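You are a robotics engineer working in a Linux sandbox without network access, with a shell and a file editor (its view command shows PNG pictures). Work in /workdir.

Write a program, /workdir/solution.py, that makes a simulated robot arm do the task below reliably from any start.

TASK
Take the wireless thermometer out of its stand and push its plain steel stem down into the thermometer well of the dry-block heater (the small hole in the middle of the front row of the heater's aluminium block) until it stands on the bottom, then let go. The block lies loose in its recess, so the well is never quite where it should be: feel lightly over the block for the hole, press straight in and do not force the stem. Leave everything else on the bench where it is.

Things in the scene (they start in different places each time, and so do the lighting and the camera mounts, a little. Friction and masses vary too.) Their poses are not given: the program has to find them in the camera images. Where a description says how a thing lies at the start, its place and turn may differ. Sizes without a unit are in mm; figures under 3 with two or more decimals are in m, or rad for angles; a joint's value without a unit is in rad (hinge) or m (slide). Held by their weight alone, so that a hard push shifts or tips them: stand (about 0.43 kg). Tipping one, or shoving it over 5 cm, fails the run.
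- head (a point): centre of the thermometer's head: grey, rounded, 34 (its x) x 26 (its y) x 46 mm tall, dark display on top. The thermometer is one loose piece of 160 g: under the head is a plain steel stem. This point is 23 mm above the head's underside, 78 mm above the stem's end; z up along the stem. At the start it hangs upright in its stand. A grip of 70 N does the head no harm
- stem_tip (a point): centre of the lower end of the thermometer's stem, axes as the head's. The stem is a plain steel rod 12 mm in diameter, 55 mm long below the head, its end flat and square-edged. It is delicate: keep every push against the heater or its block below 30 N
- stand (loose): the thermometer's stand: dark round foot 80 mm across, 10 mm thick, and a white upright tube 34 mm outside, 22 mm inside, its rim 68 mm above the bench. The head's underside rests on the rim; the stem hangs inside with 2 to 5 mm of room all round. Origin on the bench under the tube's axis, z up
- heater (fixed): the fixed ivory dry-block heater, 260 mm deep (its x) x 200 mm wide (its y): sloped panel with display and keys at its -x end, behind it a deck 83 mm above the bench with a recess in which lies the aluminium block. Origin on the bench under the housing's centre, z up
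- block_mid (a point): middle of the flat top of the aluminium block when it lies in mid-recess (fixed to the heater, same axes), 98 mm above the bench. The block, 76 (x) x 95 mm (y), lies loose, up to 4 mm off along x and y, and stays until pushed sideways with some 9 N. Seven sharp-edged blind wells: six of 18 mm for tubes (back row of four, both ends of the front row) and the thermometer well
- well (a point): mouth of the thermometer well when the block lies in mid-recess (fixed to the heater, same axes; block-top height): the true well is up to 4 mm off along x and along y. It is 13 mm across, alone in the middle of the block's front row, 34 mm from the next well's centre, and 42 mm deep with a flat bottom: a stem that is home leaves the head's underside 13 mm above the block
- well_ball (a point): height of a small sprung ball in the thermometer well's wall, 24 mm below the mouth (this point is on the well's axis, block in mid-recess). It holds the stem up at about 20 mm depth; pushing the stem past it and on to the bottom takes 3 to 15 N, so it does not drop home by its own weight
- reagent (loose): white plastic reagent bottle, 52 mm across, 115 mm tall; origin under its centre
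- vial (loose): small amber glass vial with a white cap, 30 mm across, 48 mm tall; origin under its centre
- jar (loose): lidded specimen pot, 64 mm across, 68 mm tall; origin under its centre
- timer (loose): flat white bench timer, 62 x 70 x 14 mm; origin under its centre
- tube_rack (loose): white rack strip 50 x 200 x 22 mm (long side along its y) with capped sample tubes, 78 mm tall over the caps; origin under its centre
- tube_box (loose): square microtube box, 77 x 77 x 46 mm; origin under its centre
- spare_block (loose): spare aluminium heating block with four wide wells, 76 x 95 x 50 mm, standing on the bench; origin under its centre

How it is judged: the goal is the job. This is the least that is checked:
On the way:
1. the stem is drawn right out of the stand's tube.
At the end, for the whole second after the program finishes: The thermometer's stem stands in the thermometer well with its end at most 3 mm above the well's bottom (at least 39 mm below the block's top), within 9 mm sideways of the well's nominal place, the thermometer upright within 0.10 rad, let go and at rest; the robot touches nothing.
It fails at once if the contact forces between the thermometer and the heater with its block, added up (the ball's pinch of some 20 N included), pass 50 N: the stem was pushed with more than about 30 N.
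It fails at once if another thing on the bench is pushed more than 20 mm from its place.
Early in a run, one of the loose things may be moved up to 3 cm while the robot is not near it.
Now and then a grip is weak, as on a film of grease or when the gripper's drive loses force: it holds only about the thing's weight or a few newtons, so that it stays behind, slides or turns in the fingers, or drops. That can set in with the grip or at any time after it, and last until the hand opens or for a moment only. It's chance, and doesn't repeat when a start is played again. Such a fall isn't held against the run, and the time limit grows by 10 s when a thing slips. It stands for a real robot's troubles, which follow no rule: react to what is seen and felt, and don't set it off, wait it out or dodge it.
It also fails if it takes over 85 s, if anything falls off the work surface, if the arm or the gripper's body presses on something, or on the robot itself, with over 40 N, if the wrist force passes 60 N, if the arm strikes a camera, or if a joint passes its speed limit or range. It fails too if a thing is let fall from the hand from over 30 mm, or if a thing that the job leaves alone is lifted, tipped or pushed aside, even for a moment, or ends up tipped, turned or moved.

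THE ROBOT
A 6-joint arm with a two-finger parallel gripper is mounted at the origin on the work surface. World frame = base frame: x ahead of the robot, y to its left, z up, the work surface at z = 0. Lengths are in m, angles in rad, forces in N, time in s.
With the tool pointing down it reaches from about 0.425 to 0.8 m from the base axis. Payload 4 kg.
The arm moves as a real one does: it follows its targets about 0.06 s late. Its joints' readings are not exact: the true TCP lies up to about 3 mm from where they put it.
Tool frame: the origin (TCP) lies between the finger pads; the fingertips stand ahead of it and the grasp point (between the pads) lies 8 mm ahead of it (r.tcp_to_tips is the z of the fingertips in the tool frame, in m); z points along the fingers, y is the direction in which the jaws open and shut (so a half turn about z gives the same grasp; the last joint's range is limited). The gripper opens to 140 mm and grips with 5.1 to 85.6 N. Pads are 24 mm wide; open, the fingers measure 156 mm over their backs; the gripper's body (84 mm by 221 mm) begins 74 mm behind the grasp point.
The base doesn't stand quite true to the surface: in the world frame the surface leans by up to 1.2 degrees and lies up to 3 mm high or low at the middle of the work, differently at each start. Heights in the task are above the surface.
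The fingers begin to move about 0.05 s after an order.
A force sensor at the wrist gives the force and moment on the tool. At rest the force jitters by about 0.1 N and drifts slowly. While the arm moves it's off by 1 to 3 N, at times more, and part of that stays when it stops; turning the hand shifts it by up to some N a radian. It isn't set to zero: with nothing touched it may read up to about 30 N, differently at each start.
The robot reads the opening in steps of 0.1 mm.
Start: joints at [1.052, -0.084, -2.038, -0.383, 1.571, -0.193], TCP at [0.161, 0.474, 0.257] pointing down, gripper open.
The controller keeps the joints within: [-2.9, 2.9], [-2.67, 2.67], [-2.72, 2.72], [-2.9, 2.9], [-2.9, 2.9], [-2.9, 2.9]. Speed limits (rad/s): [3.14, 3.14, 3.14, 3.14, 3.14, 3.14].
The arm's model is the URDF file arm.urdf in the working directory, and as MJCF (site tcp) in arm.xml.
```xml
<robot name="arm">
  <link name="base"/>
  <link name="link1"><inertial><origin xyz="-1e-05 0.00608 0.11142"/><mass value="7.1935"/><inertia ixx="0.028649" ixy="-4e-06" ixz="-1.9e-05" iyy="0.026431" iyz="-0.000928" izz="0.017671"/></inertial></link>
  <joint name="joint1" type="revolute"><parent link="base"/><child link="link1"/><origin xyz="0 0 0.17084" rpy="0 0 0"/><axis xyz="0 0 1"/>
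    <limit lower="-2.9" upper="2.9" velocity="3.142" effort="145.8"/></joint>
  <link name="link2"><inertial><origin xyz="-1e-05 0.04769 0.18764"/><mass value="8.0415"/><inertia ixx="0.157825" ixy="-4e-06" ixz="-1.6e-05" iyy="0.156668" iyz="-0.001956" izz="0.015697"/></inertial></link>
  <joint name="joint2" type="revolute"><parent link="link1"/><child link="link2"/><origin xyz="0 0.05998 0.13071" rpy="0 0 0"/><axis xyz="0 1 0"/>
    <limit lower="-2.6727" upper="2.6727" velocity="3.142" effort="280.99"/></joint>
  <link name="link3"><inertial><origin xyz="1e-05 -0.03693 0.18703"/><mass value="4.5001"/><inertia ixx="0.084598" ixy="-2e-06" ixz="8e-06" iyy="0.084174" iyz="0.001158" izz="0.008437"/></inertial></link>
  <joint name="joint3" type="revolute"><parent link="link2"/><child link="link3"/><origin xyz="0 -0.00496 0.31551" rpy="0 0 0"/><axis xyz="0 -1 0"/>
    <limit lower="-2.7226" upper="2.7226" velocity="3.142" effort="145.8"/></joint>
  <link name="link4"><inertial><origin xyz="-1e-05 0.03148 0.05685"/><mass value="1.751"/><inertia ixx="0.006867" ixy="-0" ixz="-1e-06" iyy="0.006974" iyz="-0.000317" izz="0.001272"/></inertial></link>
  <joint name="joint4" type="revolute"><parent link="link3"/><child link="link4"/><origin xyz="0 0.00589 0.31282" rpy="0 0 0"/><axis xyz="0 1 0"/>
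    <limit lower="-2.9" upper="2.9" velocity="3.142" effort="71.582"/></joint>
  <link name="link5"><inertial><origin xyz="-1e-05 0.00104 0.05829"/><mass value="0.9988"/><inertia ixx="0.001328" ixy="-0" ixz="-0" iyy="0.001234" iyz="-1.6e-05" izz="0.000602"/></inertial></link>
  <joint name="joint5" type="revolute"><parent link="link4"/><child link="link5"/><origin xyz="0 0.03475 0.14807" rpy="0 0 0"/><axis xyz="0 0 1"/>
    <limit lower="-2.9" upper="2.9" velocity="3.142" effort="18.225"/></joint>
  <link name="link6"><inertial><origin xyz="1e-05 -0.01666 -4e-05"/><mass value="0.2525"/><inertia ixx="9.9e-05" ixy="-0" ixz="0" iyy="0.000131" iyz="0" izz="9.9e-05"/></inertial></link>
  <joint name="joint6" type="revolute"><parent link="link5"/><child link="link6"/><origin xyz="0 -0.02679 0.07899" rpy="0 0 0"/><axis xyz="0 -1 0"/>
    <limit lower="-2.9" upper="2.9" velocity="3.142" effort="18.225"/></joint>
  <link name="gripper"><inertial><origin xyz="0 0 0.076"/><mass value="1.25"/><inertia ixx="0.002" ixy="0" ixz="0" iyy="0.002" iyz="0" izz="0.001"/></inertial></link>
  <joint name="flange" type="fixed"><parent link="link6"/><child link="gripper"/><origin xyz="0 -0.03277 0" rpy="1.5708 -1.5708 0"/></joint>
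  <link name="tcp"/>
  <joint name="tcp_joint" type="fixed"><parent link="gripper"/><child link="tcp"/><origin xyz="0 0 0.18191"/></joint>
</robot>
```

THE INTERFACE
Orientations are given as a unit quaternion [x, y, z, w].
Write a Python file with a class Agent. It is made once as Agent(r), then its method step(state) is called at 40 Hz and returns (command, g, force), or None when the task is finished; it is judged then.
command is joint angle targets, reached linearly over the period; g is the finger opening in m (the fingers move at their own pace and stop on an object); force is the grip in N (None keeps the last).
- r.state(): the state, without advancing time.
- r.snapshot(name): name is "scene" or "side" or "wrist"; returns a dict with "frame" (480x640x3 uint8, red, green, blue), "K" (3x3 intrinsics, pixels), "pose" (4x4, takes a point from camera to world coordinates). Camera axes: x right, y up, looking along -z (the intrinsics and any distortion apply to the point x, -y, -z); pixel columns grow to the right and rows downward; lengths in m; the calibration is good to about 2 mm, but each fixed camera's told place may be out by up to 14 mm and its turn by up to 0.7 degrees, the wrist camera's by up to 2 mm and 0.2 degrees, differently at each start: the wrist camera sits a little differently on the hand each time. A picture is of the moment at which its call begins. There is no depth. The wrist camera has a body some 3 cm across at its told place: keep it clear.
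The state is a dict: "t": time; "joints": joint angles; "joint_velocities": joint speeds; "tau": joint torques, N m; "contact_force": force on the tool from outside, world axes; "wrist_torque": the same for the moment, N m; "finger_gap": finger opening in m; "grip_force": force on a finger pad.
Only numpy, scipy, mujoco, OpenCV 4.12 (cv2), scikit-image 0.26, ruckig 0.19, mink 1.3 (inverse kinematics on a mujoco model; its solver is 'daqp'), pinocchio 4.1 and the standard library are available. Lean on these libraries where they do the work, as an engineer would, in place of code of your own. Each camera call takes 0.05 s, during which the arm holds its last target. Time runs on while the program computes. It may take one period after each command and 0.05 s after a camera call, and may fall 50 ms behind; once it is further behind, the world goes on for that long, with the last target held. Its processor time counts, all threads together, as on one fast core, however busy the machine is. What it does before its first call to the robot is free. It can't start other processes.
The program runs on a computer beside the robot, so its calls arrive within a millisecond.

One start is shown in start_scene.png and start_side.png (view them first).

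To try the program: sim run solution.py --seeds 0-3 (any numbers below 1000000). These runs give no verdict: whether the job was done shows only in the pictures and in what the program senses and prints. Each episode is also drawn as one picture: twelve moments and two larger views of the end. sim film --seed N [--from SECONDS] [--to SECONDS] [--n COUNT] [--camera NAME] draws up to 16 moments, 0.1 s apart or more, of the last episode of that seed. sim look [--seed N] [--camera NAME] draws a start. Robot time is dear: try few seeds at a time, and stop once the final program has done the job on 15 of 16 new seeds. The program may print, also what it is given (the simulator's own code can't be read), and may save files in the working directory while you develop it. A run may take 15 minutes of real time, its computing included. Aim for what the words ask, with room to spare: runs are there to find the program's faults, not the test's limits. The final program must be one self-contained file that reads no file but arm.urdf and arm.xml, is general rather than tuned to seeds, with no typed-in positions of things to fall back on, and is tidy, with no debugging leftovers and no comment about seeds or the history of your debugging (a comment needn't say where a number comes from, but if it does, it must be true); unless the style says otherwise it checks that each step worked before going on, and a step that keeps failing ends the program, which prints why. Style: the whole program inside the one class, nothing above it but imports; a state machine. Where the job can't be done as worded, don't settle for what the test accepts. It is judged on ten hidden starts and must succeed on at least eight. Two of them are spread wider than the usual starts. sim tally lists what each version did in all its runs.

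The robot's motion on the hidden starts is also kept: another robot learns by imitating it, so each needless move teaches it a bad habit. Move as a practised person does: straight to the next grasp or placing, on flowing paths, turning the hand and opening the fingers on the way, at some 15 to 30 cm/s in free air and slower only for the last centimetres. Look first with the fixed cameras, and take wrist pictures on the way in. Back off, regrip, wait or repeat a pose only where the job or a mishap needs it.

```bash
cd /workdir; ls -la; cat arm.xml; sim --help; nproc
```

View /workdir/start_scene.png

View /workdir/start_side.png

```text
total 860
drwxr-xr-x  3 agent agent   4096 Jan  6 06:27 .
drwxr-xr-x 23 root  root    4096 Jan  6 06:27 ..
-rw-r--r--  1 agent agent   3069 Jan  1  1970 arm.urdf
-rw-r--r--  1 agent agent   2104 Jan  1  1970 arm.xml
drwxr-xr-x  2 agent agent   4096 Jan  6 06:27 pics
-rw-r--r--  1 agent agent 438943 Jan  1  1970 start_scene.png
-rw-r--r--  1 agent agent 416719 Jan  1  1970 start_side.png
<mujoco model="arm">
  <compiler angle="radian" eulerseq="XYZ"/>
  <worldbody>
    <body name="link1" pos="0 0 0.17084" euler="0 0 0">
      <joint name="joint1" axis="0 0 1" range="-2.9 2.9" armature="2.16"/>
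      <inertial pos="-1e-05 0.00608 0.11142" mass="7.1935" fullinertia="0.028649 0.026431 0.017671 -4e-06 -1.9e-05 -0.000928"/>
      <body name="link2" pos="0 0.05998 0.13071" euler="0 0 0">
        <joint name="joint2" axis="0 1 0" range="-2.6727 2.6727" armature="5.34"/>
        <inertial pos="-1e-05 0.04769 0.18764" mass="8.0415" fullinertia="0.157825 0.156668 0.015697 -4e-06 -1.6e-05 -0.001956"/>
        <body name="link3" pos="0 -0.00496 0.31551" euler="0 0 0">
          <joint name="joint3" axis="0 -1 0" range="-2.7226 2.7226" armature="1.9"/>
          <inertial pos="1e-05 -0.03693 0.18703" mass="4.5001" fullinertia="0.084598 0.084174 0.008437 -2e-06 8e-06 0.001158"/>
          <body name="link4" pos="0 0.00589 0.31282" euler="0 0 0">
            <joint name="joint4" axis="0 1 0" range="-2.9 2.9" armature="0.581"/>
            <inertial pos="-1e-05 0.03148 0.05685" mass="1.751" fullinertia="0.006867 0.006974 0.001272 -0 -1e-06 -0.000317"/>
            <body name="link5" pos="0 0.03475 0.14807" euler="0 0 0">
              <joint name="joint5" axis="0 0 1" range="-2.9 2.9" armature="0.115"/>
              <inertial pos="-1e-05 0.00104 0.05829" mass="0.9988" fullinertia="0.001328 0.001234 0.000602 -0 -0 -1.6e-05"/>
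              <body name="link6" pos="0 -0.02679 0.07899" euler="0 0 0">
                <joint name="joint6" axis="0 -1 0" range="-2.9 2.9" armature="0.103"/>
                <inertial pos="1e-05 -0.01666 -4e-05" mass="0.2525" fullinertia="9.9e-05 0.000131 9.9e-05 -0 0 0"/>
                <body name="gripper" pos="0 -0.03277 0" euler="1.5708 -1.5708 0">
                  <inertial pos="0 0 0.076" mass="1.25" diaginertia="0.002 0.002 0.001"/>
                  <site name="tcp" pos="0 0 0.18191"/>
                </body>
              </body>
            </body>
          </body>
        </body>
      </body>
    </body>
  </worldbody>
</mujoco>usage: sim [-h] {run,look,film,tally} ...

positional arguments:
  {run,look,film,tally}

options:
  -h, --help            show this help message and exit
4
```

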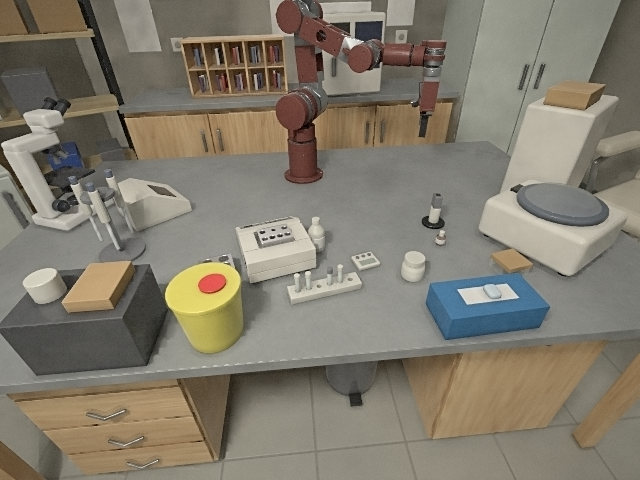

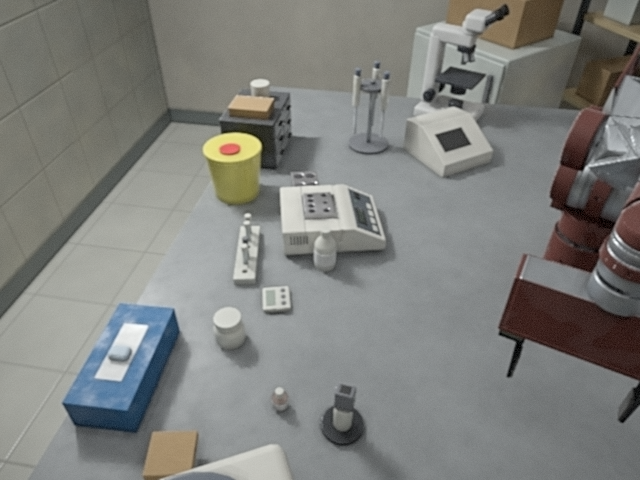

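```bash
cd /workdir; sim run --help; sim look --help; sim film --help; sim tally --help; ls pics; python -V; python -c "import matplotlib; print('mpl')"
```

```text
usage: sim run [-h] [--seeds SEEDS] [--film] program

positional arguments:
  program

options:
  -h, --help     show this help message and exit
  --seeds SEEDS
  --film
usage: sim look [-h] [--seed SEED] [--camera CAMERA]

options:
  -h, --help       show this help message and exit
  --seed SEED
  --camera CAMERA
usage: sim film [-h] [--seed SEED] [--from START] [--to STOP] [--n N]
                [--camera CAMERA]

options:
  -h, --help       show this help message and exit
  --seed SEED
  --from START
  --to STOP
  --n N
  --camera CAMERA
usage: sim tally [-h] [program]

positional arguments:
  program

options:
  -h, --help  show this help message and exit
Python 3.13.15
Traceback (most recent call last):
  File "<string>", line 1, in <module>
    import matplotlib; print('mpl')
    ^^^^^^^^^^^^^^^^^
ModuleNotFoundError: No module named 'matplotlib'
```

```bash
cd /workdir; for s in 1 2 3; do sim look --seed $s; done; sim look --seed 1 --camera wrist; ls pics
```

```text
picture: /workdir/pics/look_1.png
picture: /workdir/pics/look_2.png
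picture: /workdir/pics/look_3.png
picture: /workdir/pics/look_4.png
look_1.png
look_2.png
look_3.png
look_4.png
```

View /workdir/pics/look_1.png

View /workdir/pics/look_2.png

View /workdir/pics/look_3.png

View /workdir/pics/look_4.png

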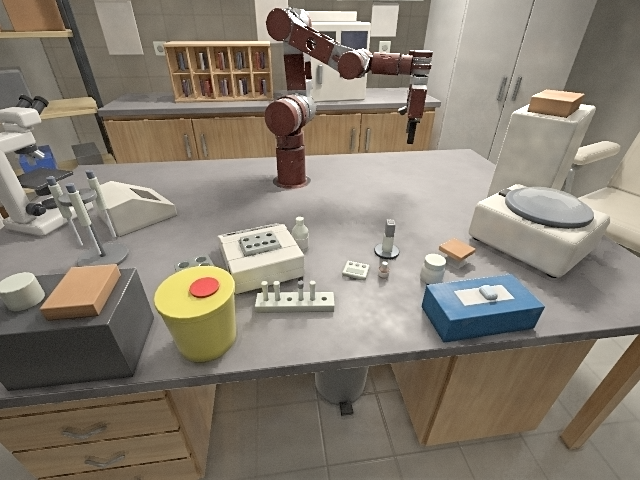

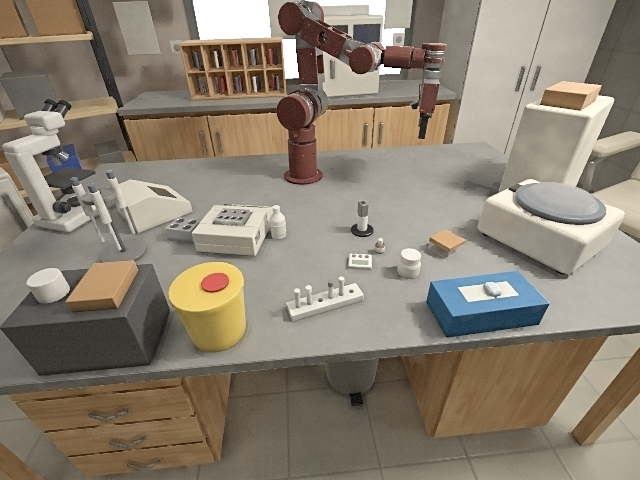

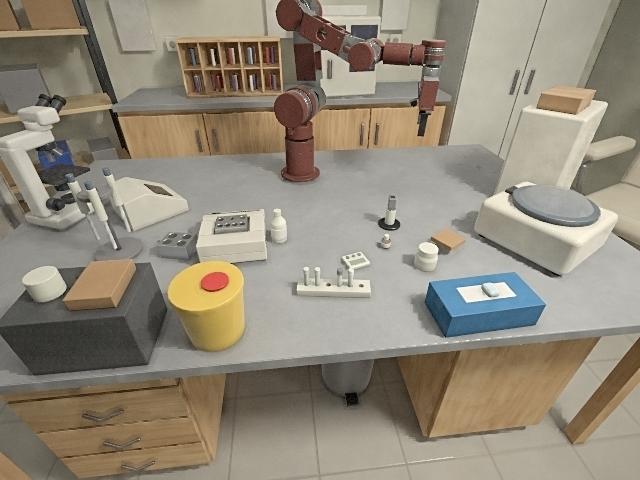

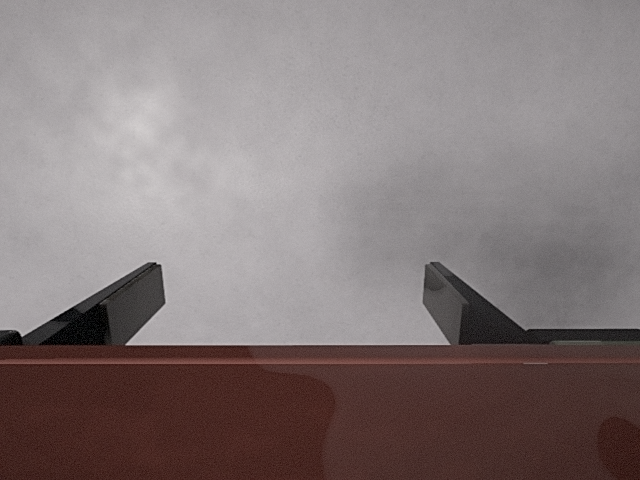

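```bash
cd /workdir; mkdir -p dev data; cat > dev/probe0.py <<'E'
import numpy as np, pickle, time, os
class Agent:
    def __init__(s, r):
        s.r=r
        print([a for a in dir(r) if not a.startswith('_')], r.tcp_to_tips)
    def step(s, st):
        d={n:s.r.snapshot(n) for n in ('scene','side','wrist')}
        d['state']=st
        n=len([f for f in os.listdir('data') if f.startswith('start')])
        pickle.dump(d,open(f'data/start_{time.time():.3f}.pkl','wb'))
        np.set_printoptions(precision=4,suppress=True)
        for k in ('scene','side','wrist'):
            print(k,{a:b for a,b in d[k].items() if a!='frame'})
        print(st)
        return None
E
sim run dev/probe0.py --seeds 0-1; ls data pics
```

```text
seed 0: ran (1.45 s)
  peaks (forces smoothed over 0.04 s; joint_speed as a share of its limit): {'wrist_N': 0.08, 'joint_speed': 0.0}
  printed:
    ['Unreachable', 'snapshot', 'state', 'tcp_to_tips'] 0.019
    scene {'K': array([[337.1863,   0.    , 317.4669],
           [  0.    , 337.1863, 235.528 ],
           [  0.    ,   0.    ,   1.    ]]), 'pose': array([[ 0.1048, -0.565 ,  0.8184,  1.4379],
           [ 0.9943,  0.0418, -0.0985, -0.0714],
           [ 0.0215,  0.8241,  0.5661,  0.6755],
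           [ 0.    ,  0.    ,  0.    ,  1.    ]])}
    side {'K': array([[500.1941,   0.    , 320.0646],
           [  0.    , 500.1941, 238.6391],
           [  0.    ,   0.    ,   1.    ]]), 'pose': array([[-0.9837,  0.1273, -0.1269,  0.4553],
           [-0.1787, -0.6152,  0.7679,  0.9288],
           [ 0.0197,  0.778 ,  0.6279,  0.8211],
           [ 0.    ,  0.    ,  0.    ,  1.    ]])}
    wrist {'K': array([[354.7595,   0.    , 318.1081],
           [  0.    , 354.7595, 233.3882],
           [  0.    ,   0.    ,   1.    ]]), 'pose': array([[ 0.9466,  0.3114,  0.0839,  0.1938],
           [-0.3225,  0.9167,  0.236 ,  0.5352],
           [-0.0034, -0.2504,  0.9681,  0.4114],
           [ 0.    ,  0.    ,  0.    ,  1.    ]])}
    {'t': 0.0, 'joints': array([ 1.0515, -0.0838, -2.0472, -0.3786,  1.5709, -0.1925]), 'joint_velocities': array([ 0.0004, -0.0008, -0.0035, -0.0011, -0.0039,  0.0002]), 'tau': array([ -0.0066, -26.3966,  25.6668,  -6.0534,  -0.0148,   0.0014]), 'contact_force': array([  9.0749,  17.6944, -29.6543]), 'wrist_torque': array([ 0.4515, -0.5513, -0.1893]), 'grip_force': 0.0, 'finger_gap': 0.140476}
seed 1: ran (1.45 s)
  peaks (forces smoothed over 0.04 s; joint_speed as a share of its limit): {'wrist_N': 0.44, 'joint_speed': 0.0}
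  printed:
    ['Unreachable', 'snapshot', 'state', 'tcp_to_tips'] 0.019
    scene {'K': array([[337.1863,   0.    , 317.4669],
           [  0.    , 337.1863, 235.528 ],
           [  0.    ,   0.    ,   1.    ]]), 'pose': array([[ 0.1338, -0.5305,  0.837 ,  1.4542],
           [ 0.991 ,  0.0644, -0.1176, -0.0822],
           [ 0.0085,  0.8452,  0.5344,  0.6141],
           [ 0.    ,  0.    ,  0.    ,  1.    ]])}
    side {'K': array([[500.1941,   0.    , 320.0646],
           [  0.    , 500.1941, 238.6391],
           [  0.    ,   0.    ,   1.    ]]), 'pose': array([[-0.9894,  0.0927, -0.1122,  0.4684],
           [-0.1455, -0.6155,  0.7746,  0.9523],
           [ 0.0028,  0.7826,  0.6225,  0.8248],
           [ 0.    ,  0.    ,  0.    ,  1.    ]])}
    wrist {'K': array([[354.7595,   0.    , 318.1081],
           [  0.    , 354.7595, 233.3882],
           [  0.    ,   0.    ,   1.    ]]), 'pose': array([[ 0.9466,  0.3106,  0.0863,  0.194 ],
           [-0.3223,  0.9157,  0.2402,  0.5356],
           [-0.0044, -0.2552,  0.9669,  0.4086],
           [ 0.    ,  0.    ,  0.    ,  1.    ]])}
    {'t': 0.0, 'joints': array([ 1.0517, -0.0793, -2.0472, -0.3787,  1.5709, -0.1925]), 'joint_velocities': array([-0.0013, -0.0018,  0.0016, -0.0033,  0.0033,  0.0031]), 'tau': array([ -0.4467, -23.3541,  25.9681,  -6.064 ,  -0.0247,   0.0032]), 'contact_force': array([  2.7047, -16.6886,  -7.6419]), 'wrist_torque': array([-0.1787,  0.0693, -0.1933]), 'grip_force': 0.0, 'finger_gap': 0.140476}
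2 run
data:
start_1799216970.515.pkl
start_1799216973.460.pkl

pics:
look_1.png
look_2.png
look_3.png
look_4.png
```

```bash
cd /workdir; rm data/*; cat > dev/probe0.py <<'E'
import numpy as np, pickle, time, os
class Agent:
    def __init__(s, r):
        s.r=r
    def step(s, st):
        d={n:s.r.snapshot(n) for n in ('scene','side','wrist')}
        d['state']=st
        pickle.dump(d,open(f'data/start_{time.time():.3f}.pkl','wb'))
        return None
E
time sim run dev/probe0.py --seeds 0-11 | grep seed; i=0; for f in $(ls data/start_1*); do mv $f data/s$i.pkl; i=$((i+1)); done
cat > dev/m.py <<'E'
import pickle,cv2,numpy as np
for cam in ('scene','side'):
    ims=[pickle.load(open(f'data/s{i}.pkl','rb'))[cam]['frame'] for i in range(12)]
    if cam=='scene': ims=[im[130:370,100:580] for im in ims]
    else: ims=[im[100:480,80:560] for im in ims]
    m=np.vstack([np.hstack(ims[i:i+3]) for i in range(0,12,3)])
    cv2.imwrite(f'pics/m_{cam}.png',m[...,::-1])
E
python dev/m.py
```

```text
seed 0: ran (1.45 s)
seed 1: ran (1.45 s)
seed 2: ran (1.45 s)
seed 3: ran (1.51 s, 0.06 s of it while the program computed)
seed 4: ran (1.45 s)
seed 5: ran (1.45 s)
seed 6: ran (1.45 s)
seed 7: ran (1.45 s)
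seed 8: ran (1.45 s)
seed 9: ran (1.45 s)
seed 10: ran (1.45 s)
seed 11: ran (1.45 s)

real	0m28.183s
user	0m0.054s
sys	0m0.014s
```

View /workdir/pics/m_scene.png

View /workdir/pics/m_side.png

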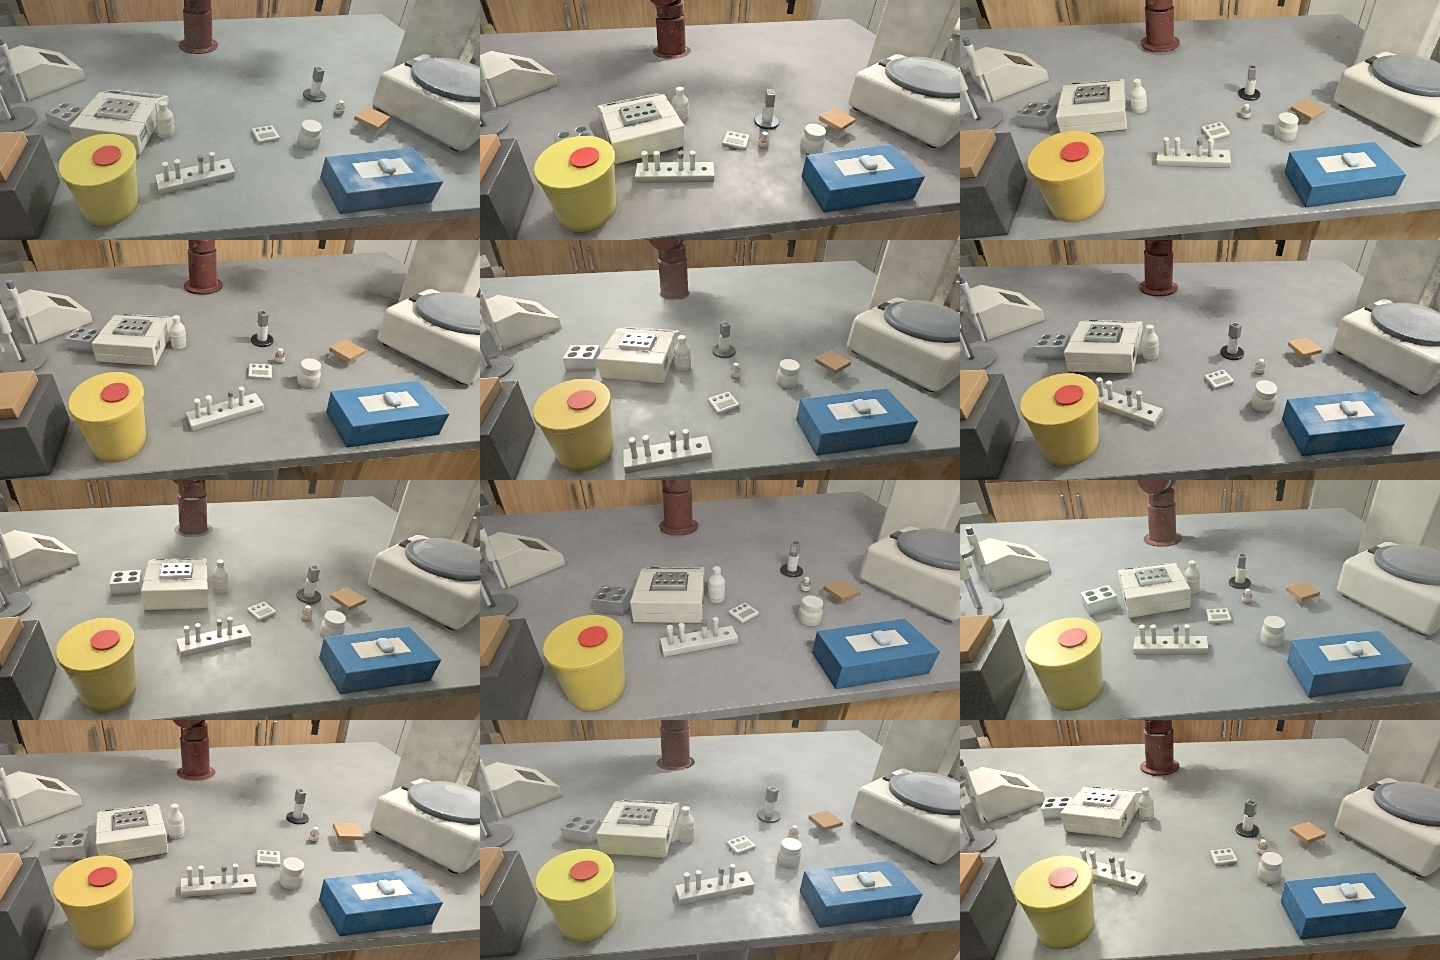

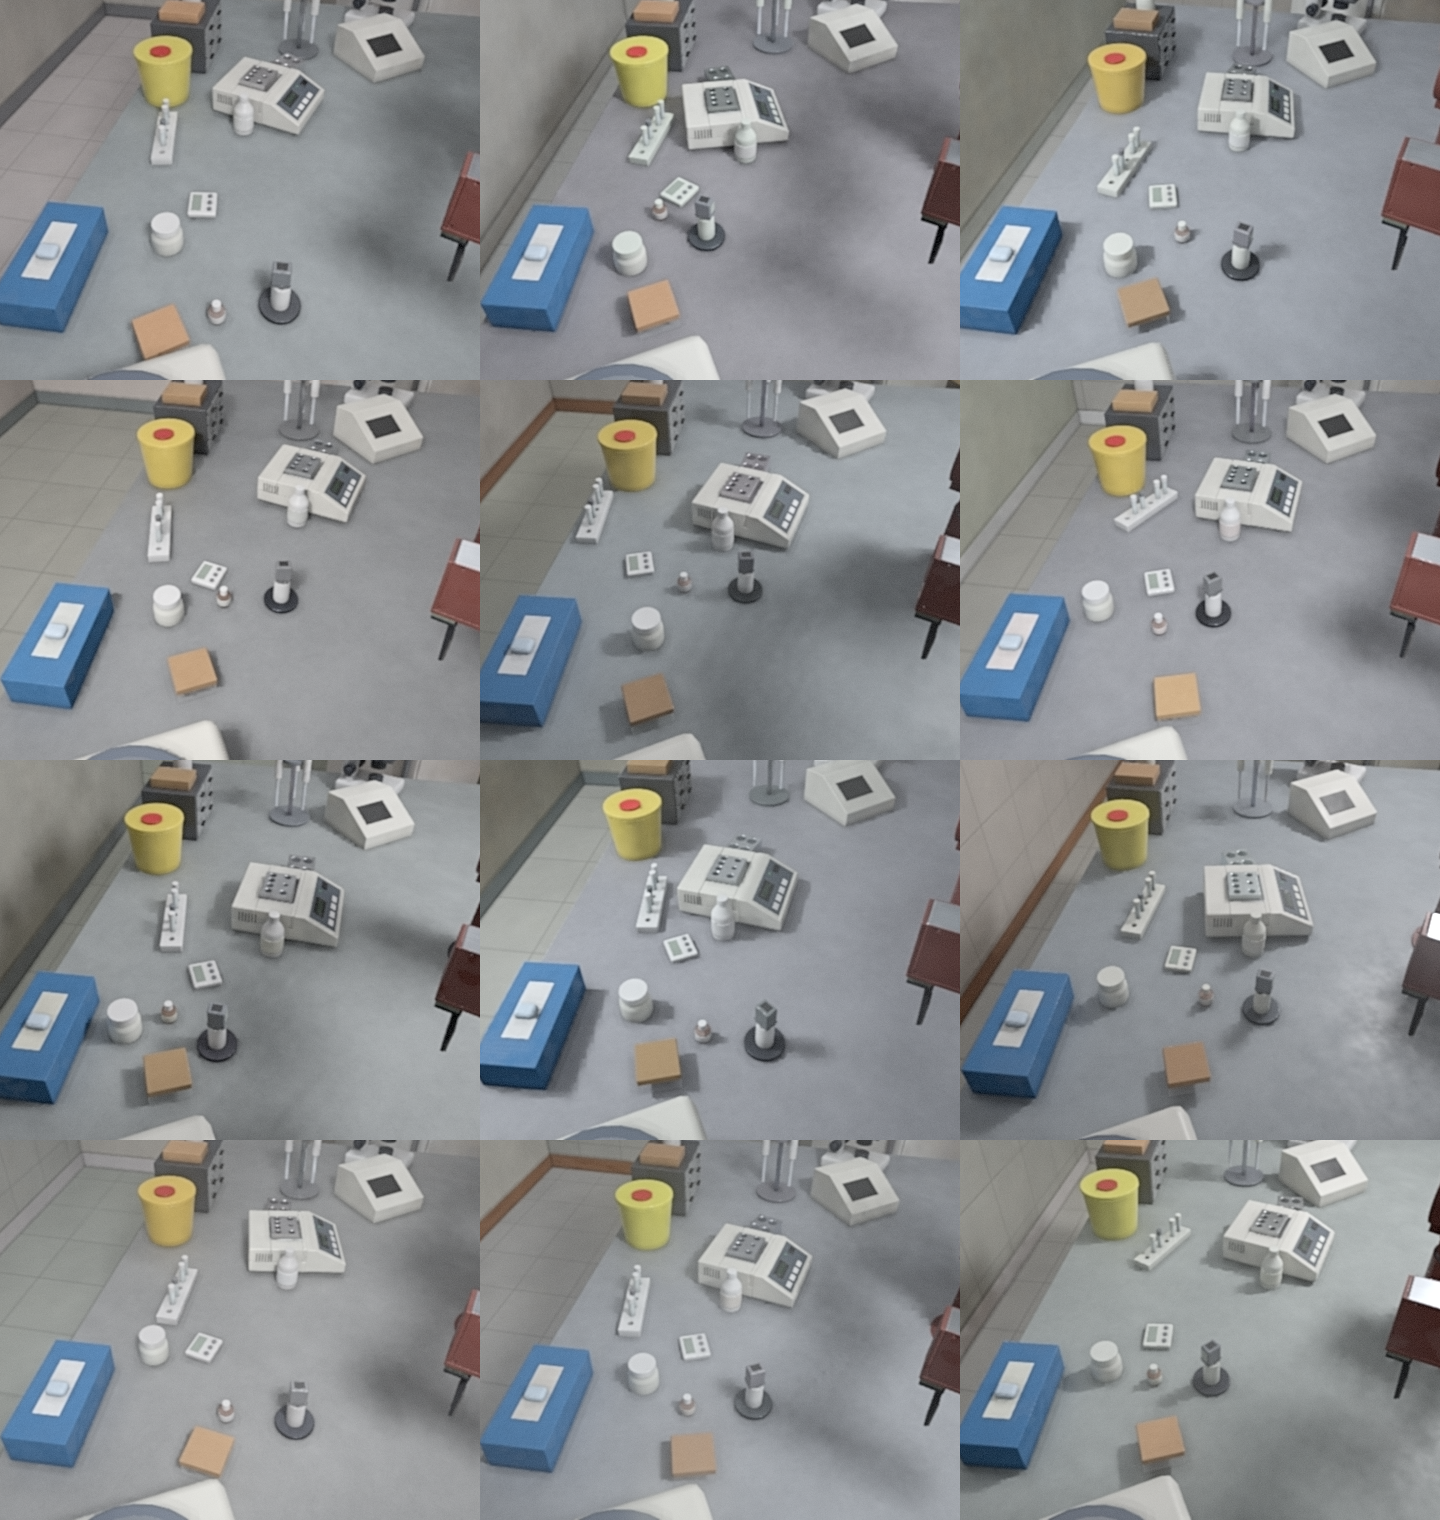

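```bash
cd /workdir; cat > dev/u.py <<'E'
import pickle,cv2,numpy as np
np.set_printoptions(precision=4,suppress=True,linewidth=160)
def load(i): return pickle.load(open(f'/workdir/data/s{i}.pkl','rb'))
def P(s):
    T=np.linalg.inv(s['pose']); return s['K']@np.diag([1,-1,-1.])@T[:3]
def proj(s,p):
    p=np.asarray(p,float); h=p@P(s)[:,:3].T+P(s)[:,3]; return h[...,:2]/h[...,2:]
def ortho(s,z,x0,x1,y0,y1,res):
    # column = x, row = y
    A=np.array([[res,0,x0],[0,res,y0],[0,0,z],[0,0,1.]])
    return cv2.warpPerspective(s['frame'],P(s)@A,(int((x1-x0)/res),int((y1-y0)/res)),flags=cv2.INTER_CUBIC|cv2.WARP_INVERSE_MAP)
def mont(ims,n,path):
    ims=list(ims)
    while len(ims)%n: ims.append(np.zeros_like(ims[0]))
    m=np.vstack([np.hstack(ims[i:i+n]) for i in range(0,len(ims),n)])
    cv2.imwrite(path,m[...,::-1] if m.ndim==3 else m)
E
cat > dev/m.py <<'E'
from u import *
ims=[]
for i in (0,1,4,6):
    d=load(i)
    for c in ('side','scene'): ims.append(ortho(d[c],0.098,0.3,0.9,-0.45,0.55,0.00133))
mont(ims,4,'pics/m.png')
E
python dev/m.py
```

View /workdir/pics/m.png

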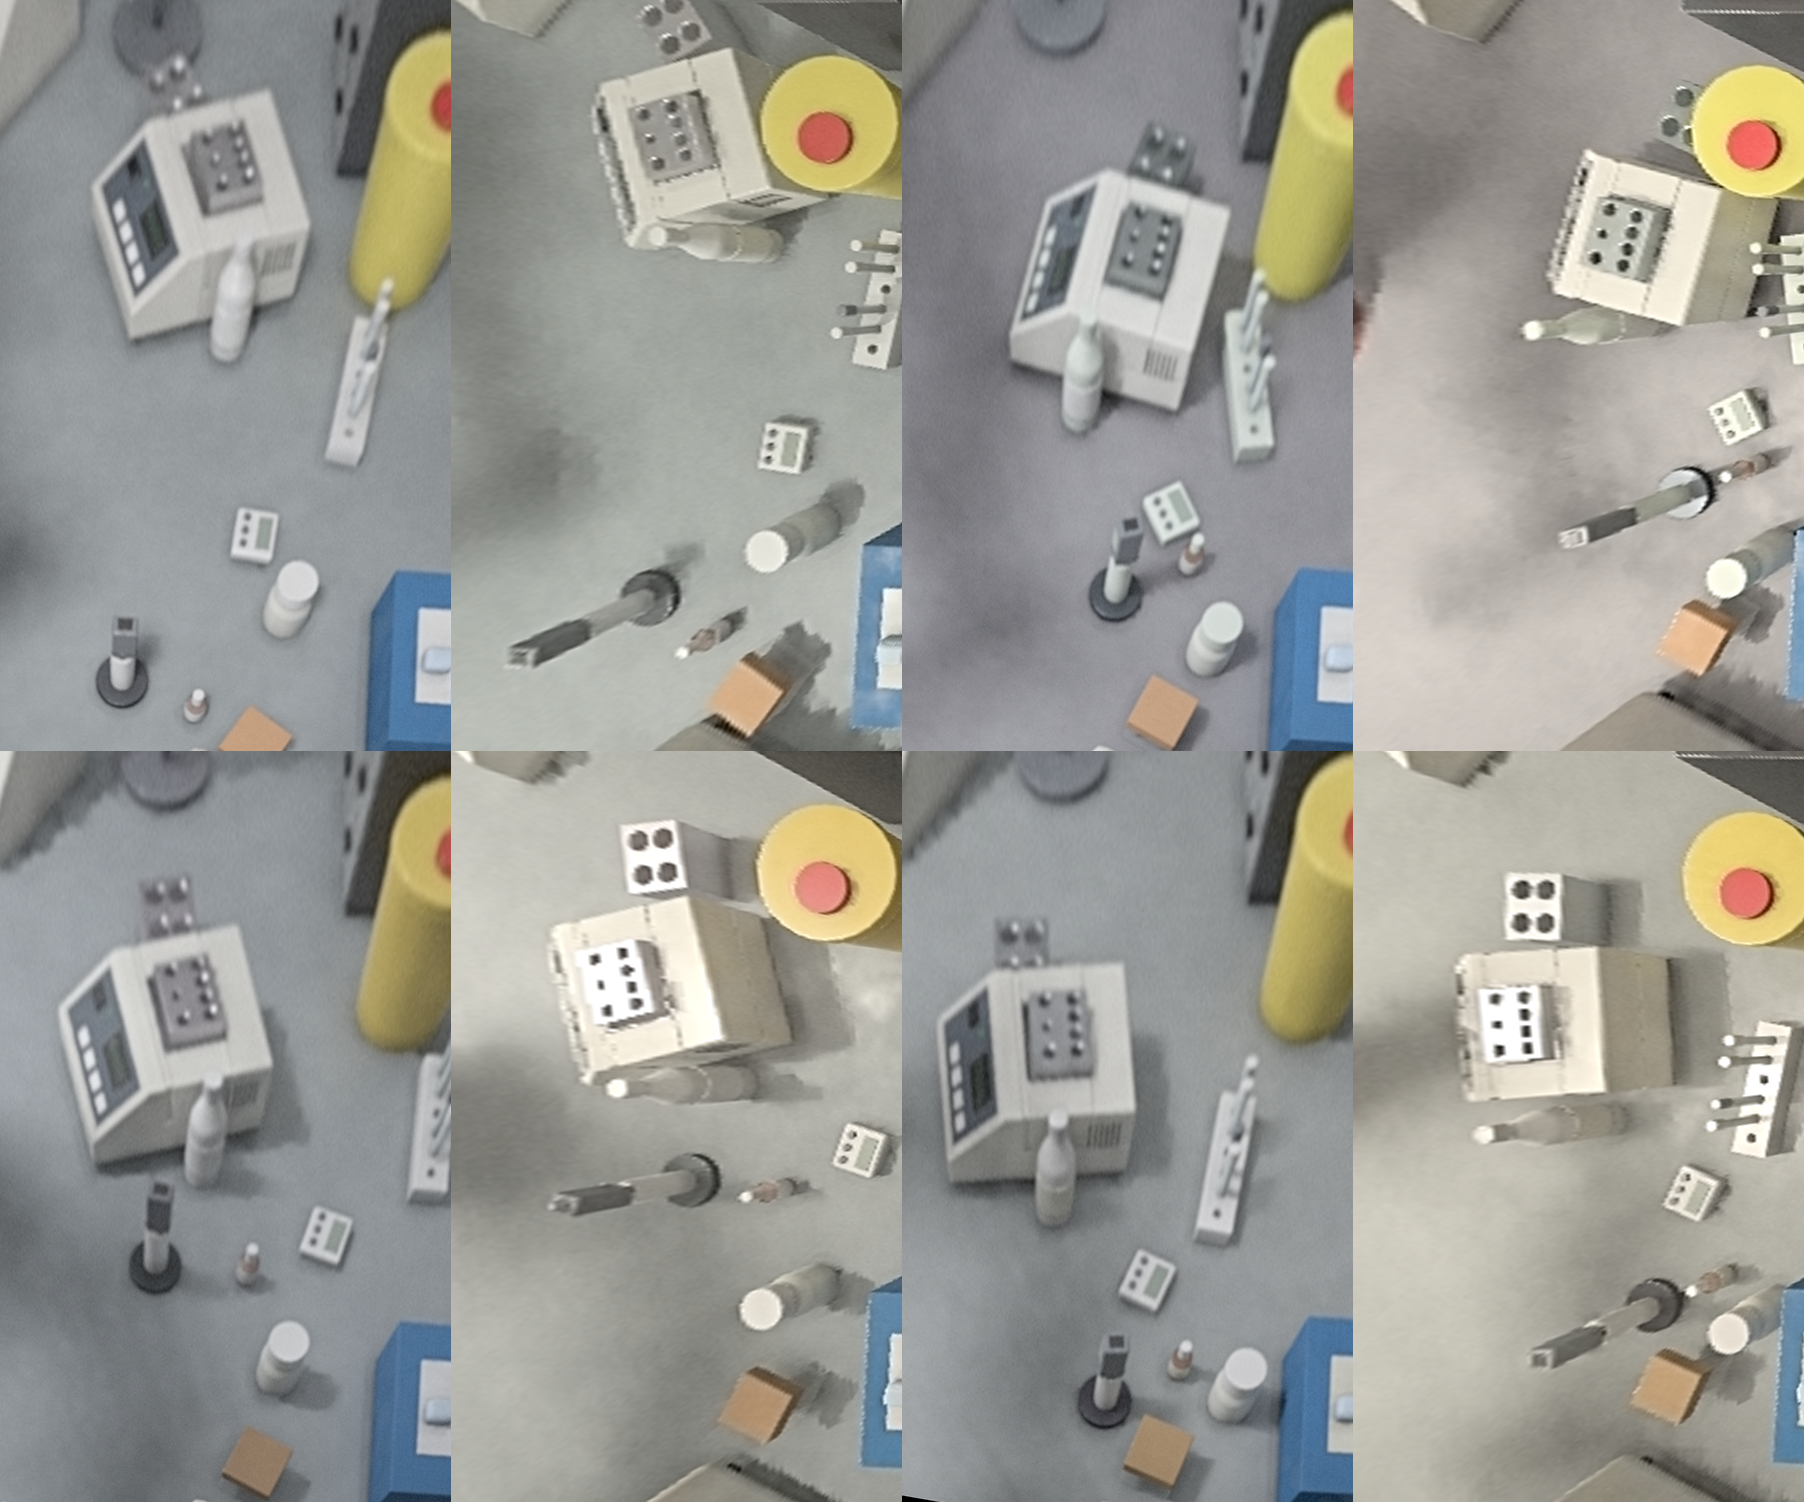

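```bash
cd /workdir; cat > dev/m.py <<'E'
from u import *
ims=[]
C={0:(0.599,-0.27),1:(0.63,-0.135),4:(0.52,-0.14),6:(0.515,-0.085)}
for i,(x,y) in C.items():
    d=load(i)
    for c in ('side','scene'): ims.append(ortho(d[c],0.098,x-.15,x+.15,y-.15,y+.15,0.00075))
mont(ims,4,'pics/m.png')
s=load(0)['side']
def back(s,uv,z):
    d=s['pose'][:3,:3]@(np.linalg.inv(s['K'])@np.r_[uv,1]*[1,-1,-1]); c=s['pose'][:3,3]; return c+d*(z-c[2])/d[2]
print(back(s,(80+280,100+303),0.01), back(load(0)['scene'],(100+314,130+94),0.01))
E
python dev/m.py
```

View /workdir/pics/m.png

```text
[0.4613 0.3954 0.01  ] [0.427  0.4099 0.01  ]
```

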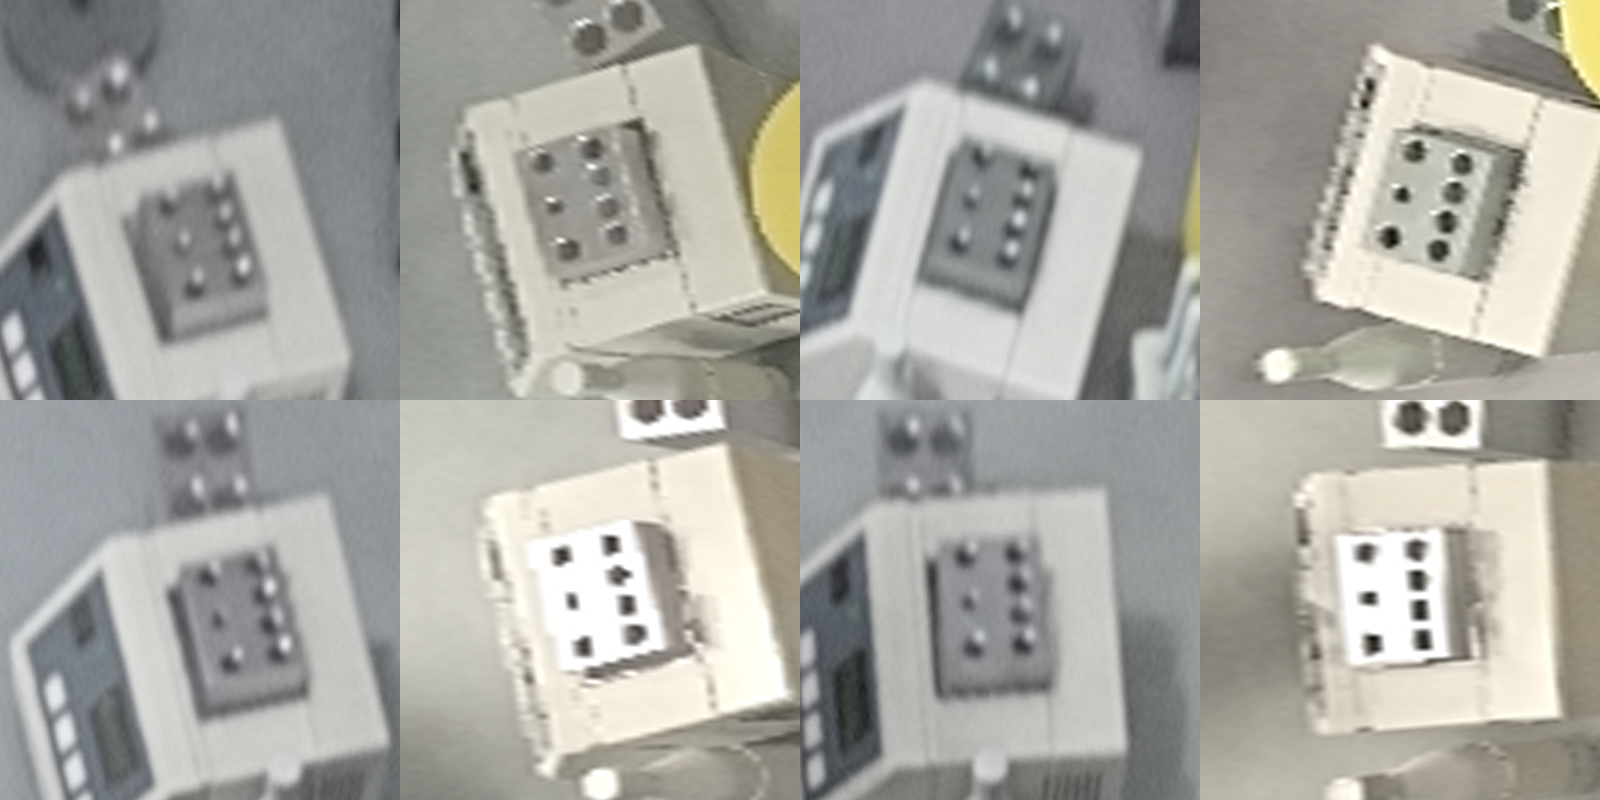

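```bash
cd /workdir; cat > dev/base.py <<'E'
import numpy as np, pickle, time, os, mujoco
from scipy.spatial.transform import Rotation as Rot
class Base:
    def __init__(s, r):
        s.r=r; s.m=mujoco.MjModel.from_xml_path('arm.xml'); s.d=mujoco.MjData(s.m)
        s.g=0.14; s.f=40; s.gen=None; s.log=[]; s.pics=[]; s.tag=''
    def fk(s,q):
        s.d.qpos[:]=q; mujoco.mj_kinematics(s.m,s.d); mujoco.mj_comPos(s.m,s.d)
        return s.d.site_xpos[0].copy(), s.d.site_xmat[0].reshape(3,3).copy()
    def ik(s,p,R,q):
        q=q.copy(); J=np.zeros((6,6))
        for i in range(20):
            a,B=s.fk(q); e=np.r_[p-a,Rot.from_matrix(R@B.T).as_rotvec()]
            if np.abs(e).max()<1e-7: break
            mujoco.mj_jacSite(s.m,s.d,J[:3],J[3:],0); q+=np.linalg.solve(J,e)
        return q
    def down(s,yaw):
        c,n=np.cos(yaw),np.sin(yaw); return np.array([[c,n,0],[n,-c,0],[0,0,-1.]])
    def go(s,p,R,T):
        p0,R0=s.p,s.R; p=np.array(p,float); w=Rot.from_matrix(R@R0.T).as_rotvec(); n=int(T*40)
        for i in range(1,n+1):
            u=i/n; u=u**3*(10-15*u+6*u*u)
            s.p=p0+u*(p-p0); s.R=Rot.from_rotvec(u*w).as_matrix()@R0; yield
    def wait(s,T):
        for i in range(int(T*40)): yield
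    def snap(s,name='wrist'):
        st=s.r.state(); x=s.r.snapshot(name); x['state']=st; x['tcp']=s.fk(st['joints']); x['name']=name; s.pics.append(x); return x
    def step(s,st):
        s.st=st
        if s.gen is None:
            s.q=st['joints'].copy(); s.p,s.R=s.fk(s.q); s.gen=s.run()
        try: next(s.gen)
        except StopIteration:
            pickle.dump((s.log,s.pics),open('data/explore.pkl','wb')); return None
        s.q=s.ik(s.p,s.R,s.q); s.log.append(dict(st,cmd=s.p.copy(),q=s.q.copy(),tcp=s.fk(st['joints'])[0],tag=s.tag))
        return s.q,s.g,s.f
E
cat dev/base.py - > dev/e1.py <<'E'
class Agent(Base):
    def run(s):
        print(s.p,s.R)
        x=s.snap(); print(s.R.T@(x['pose'][:3,3]-s.p), s.R.T@x['pose'][:3,:3])
        sg=np.sign((s.R.T@(x['pose'][:3,3]-s.p))[0]); o=0 if sg>0 else np.pi
        for p,y in [((0.37,0.40,0.24),0.7),((0.455,0.40,0.22),0.4),((0.455,0.40,0.16),0.2)]:
            yield from s.go(p,s.down(y+o),1.2); yield from s.wait(.2); s.snap()
        yield from s.go((0.455,0.40,0.24),s.R,.7)
        for p,y,T in [((0.56,-0.1,0.24),0,2.2),((0.57,-0.24,0.24),-0.2,1),((0.58,-0.245,0.19),-0.2,.7)]:
            yield from s.go(p,s.down(y+o),T); yield from s.wait(.2); s.snap()
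E
sim run dev/e1.py --seeds 0; cat > dev/m.py <<'E'
from u import *
log,pics=pickle.load(open('data/explore.pkl','rb'))
mont([p['frame'] for p in pics[1:]],3,'pics/m.png')
E
python dev/m.py; cp data/explore.pkl data/e1.pkl
```

View /workdir/pics/m.png

```text
seed 0: ran (11.05 s)
  peaks (forces smoothed over 0.04 s; joint_speed as a share of its limit): {'wrist_N': 3.17, 'joint_speed': 0.27}
  printed:
    [0.15825804 0.46966141 0.25165936] [[ 0.32091616  0.94708191 -0.00697709]
     [ 0.94700881 -0.32098038 -0.01207952]
     [-0.0136798  -0.00273085 -0.9999027 ]]
    [ 0.07129357  0.01222353 -0.16079288] [[-1.54368082e-03  9.71482121e-01  2.37107795e-01]
     [ 9.99998549e-01  1.32891949e-03  1.06557887e-03]
     [ 7.20093651e-04  2.37109096e-01 -9.71482763e-01]]
seed 0 drawn, picture: /workdir/pics/film_15_0.png
1 run
```

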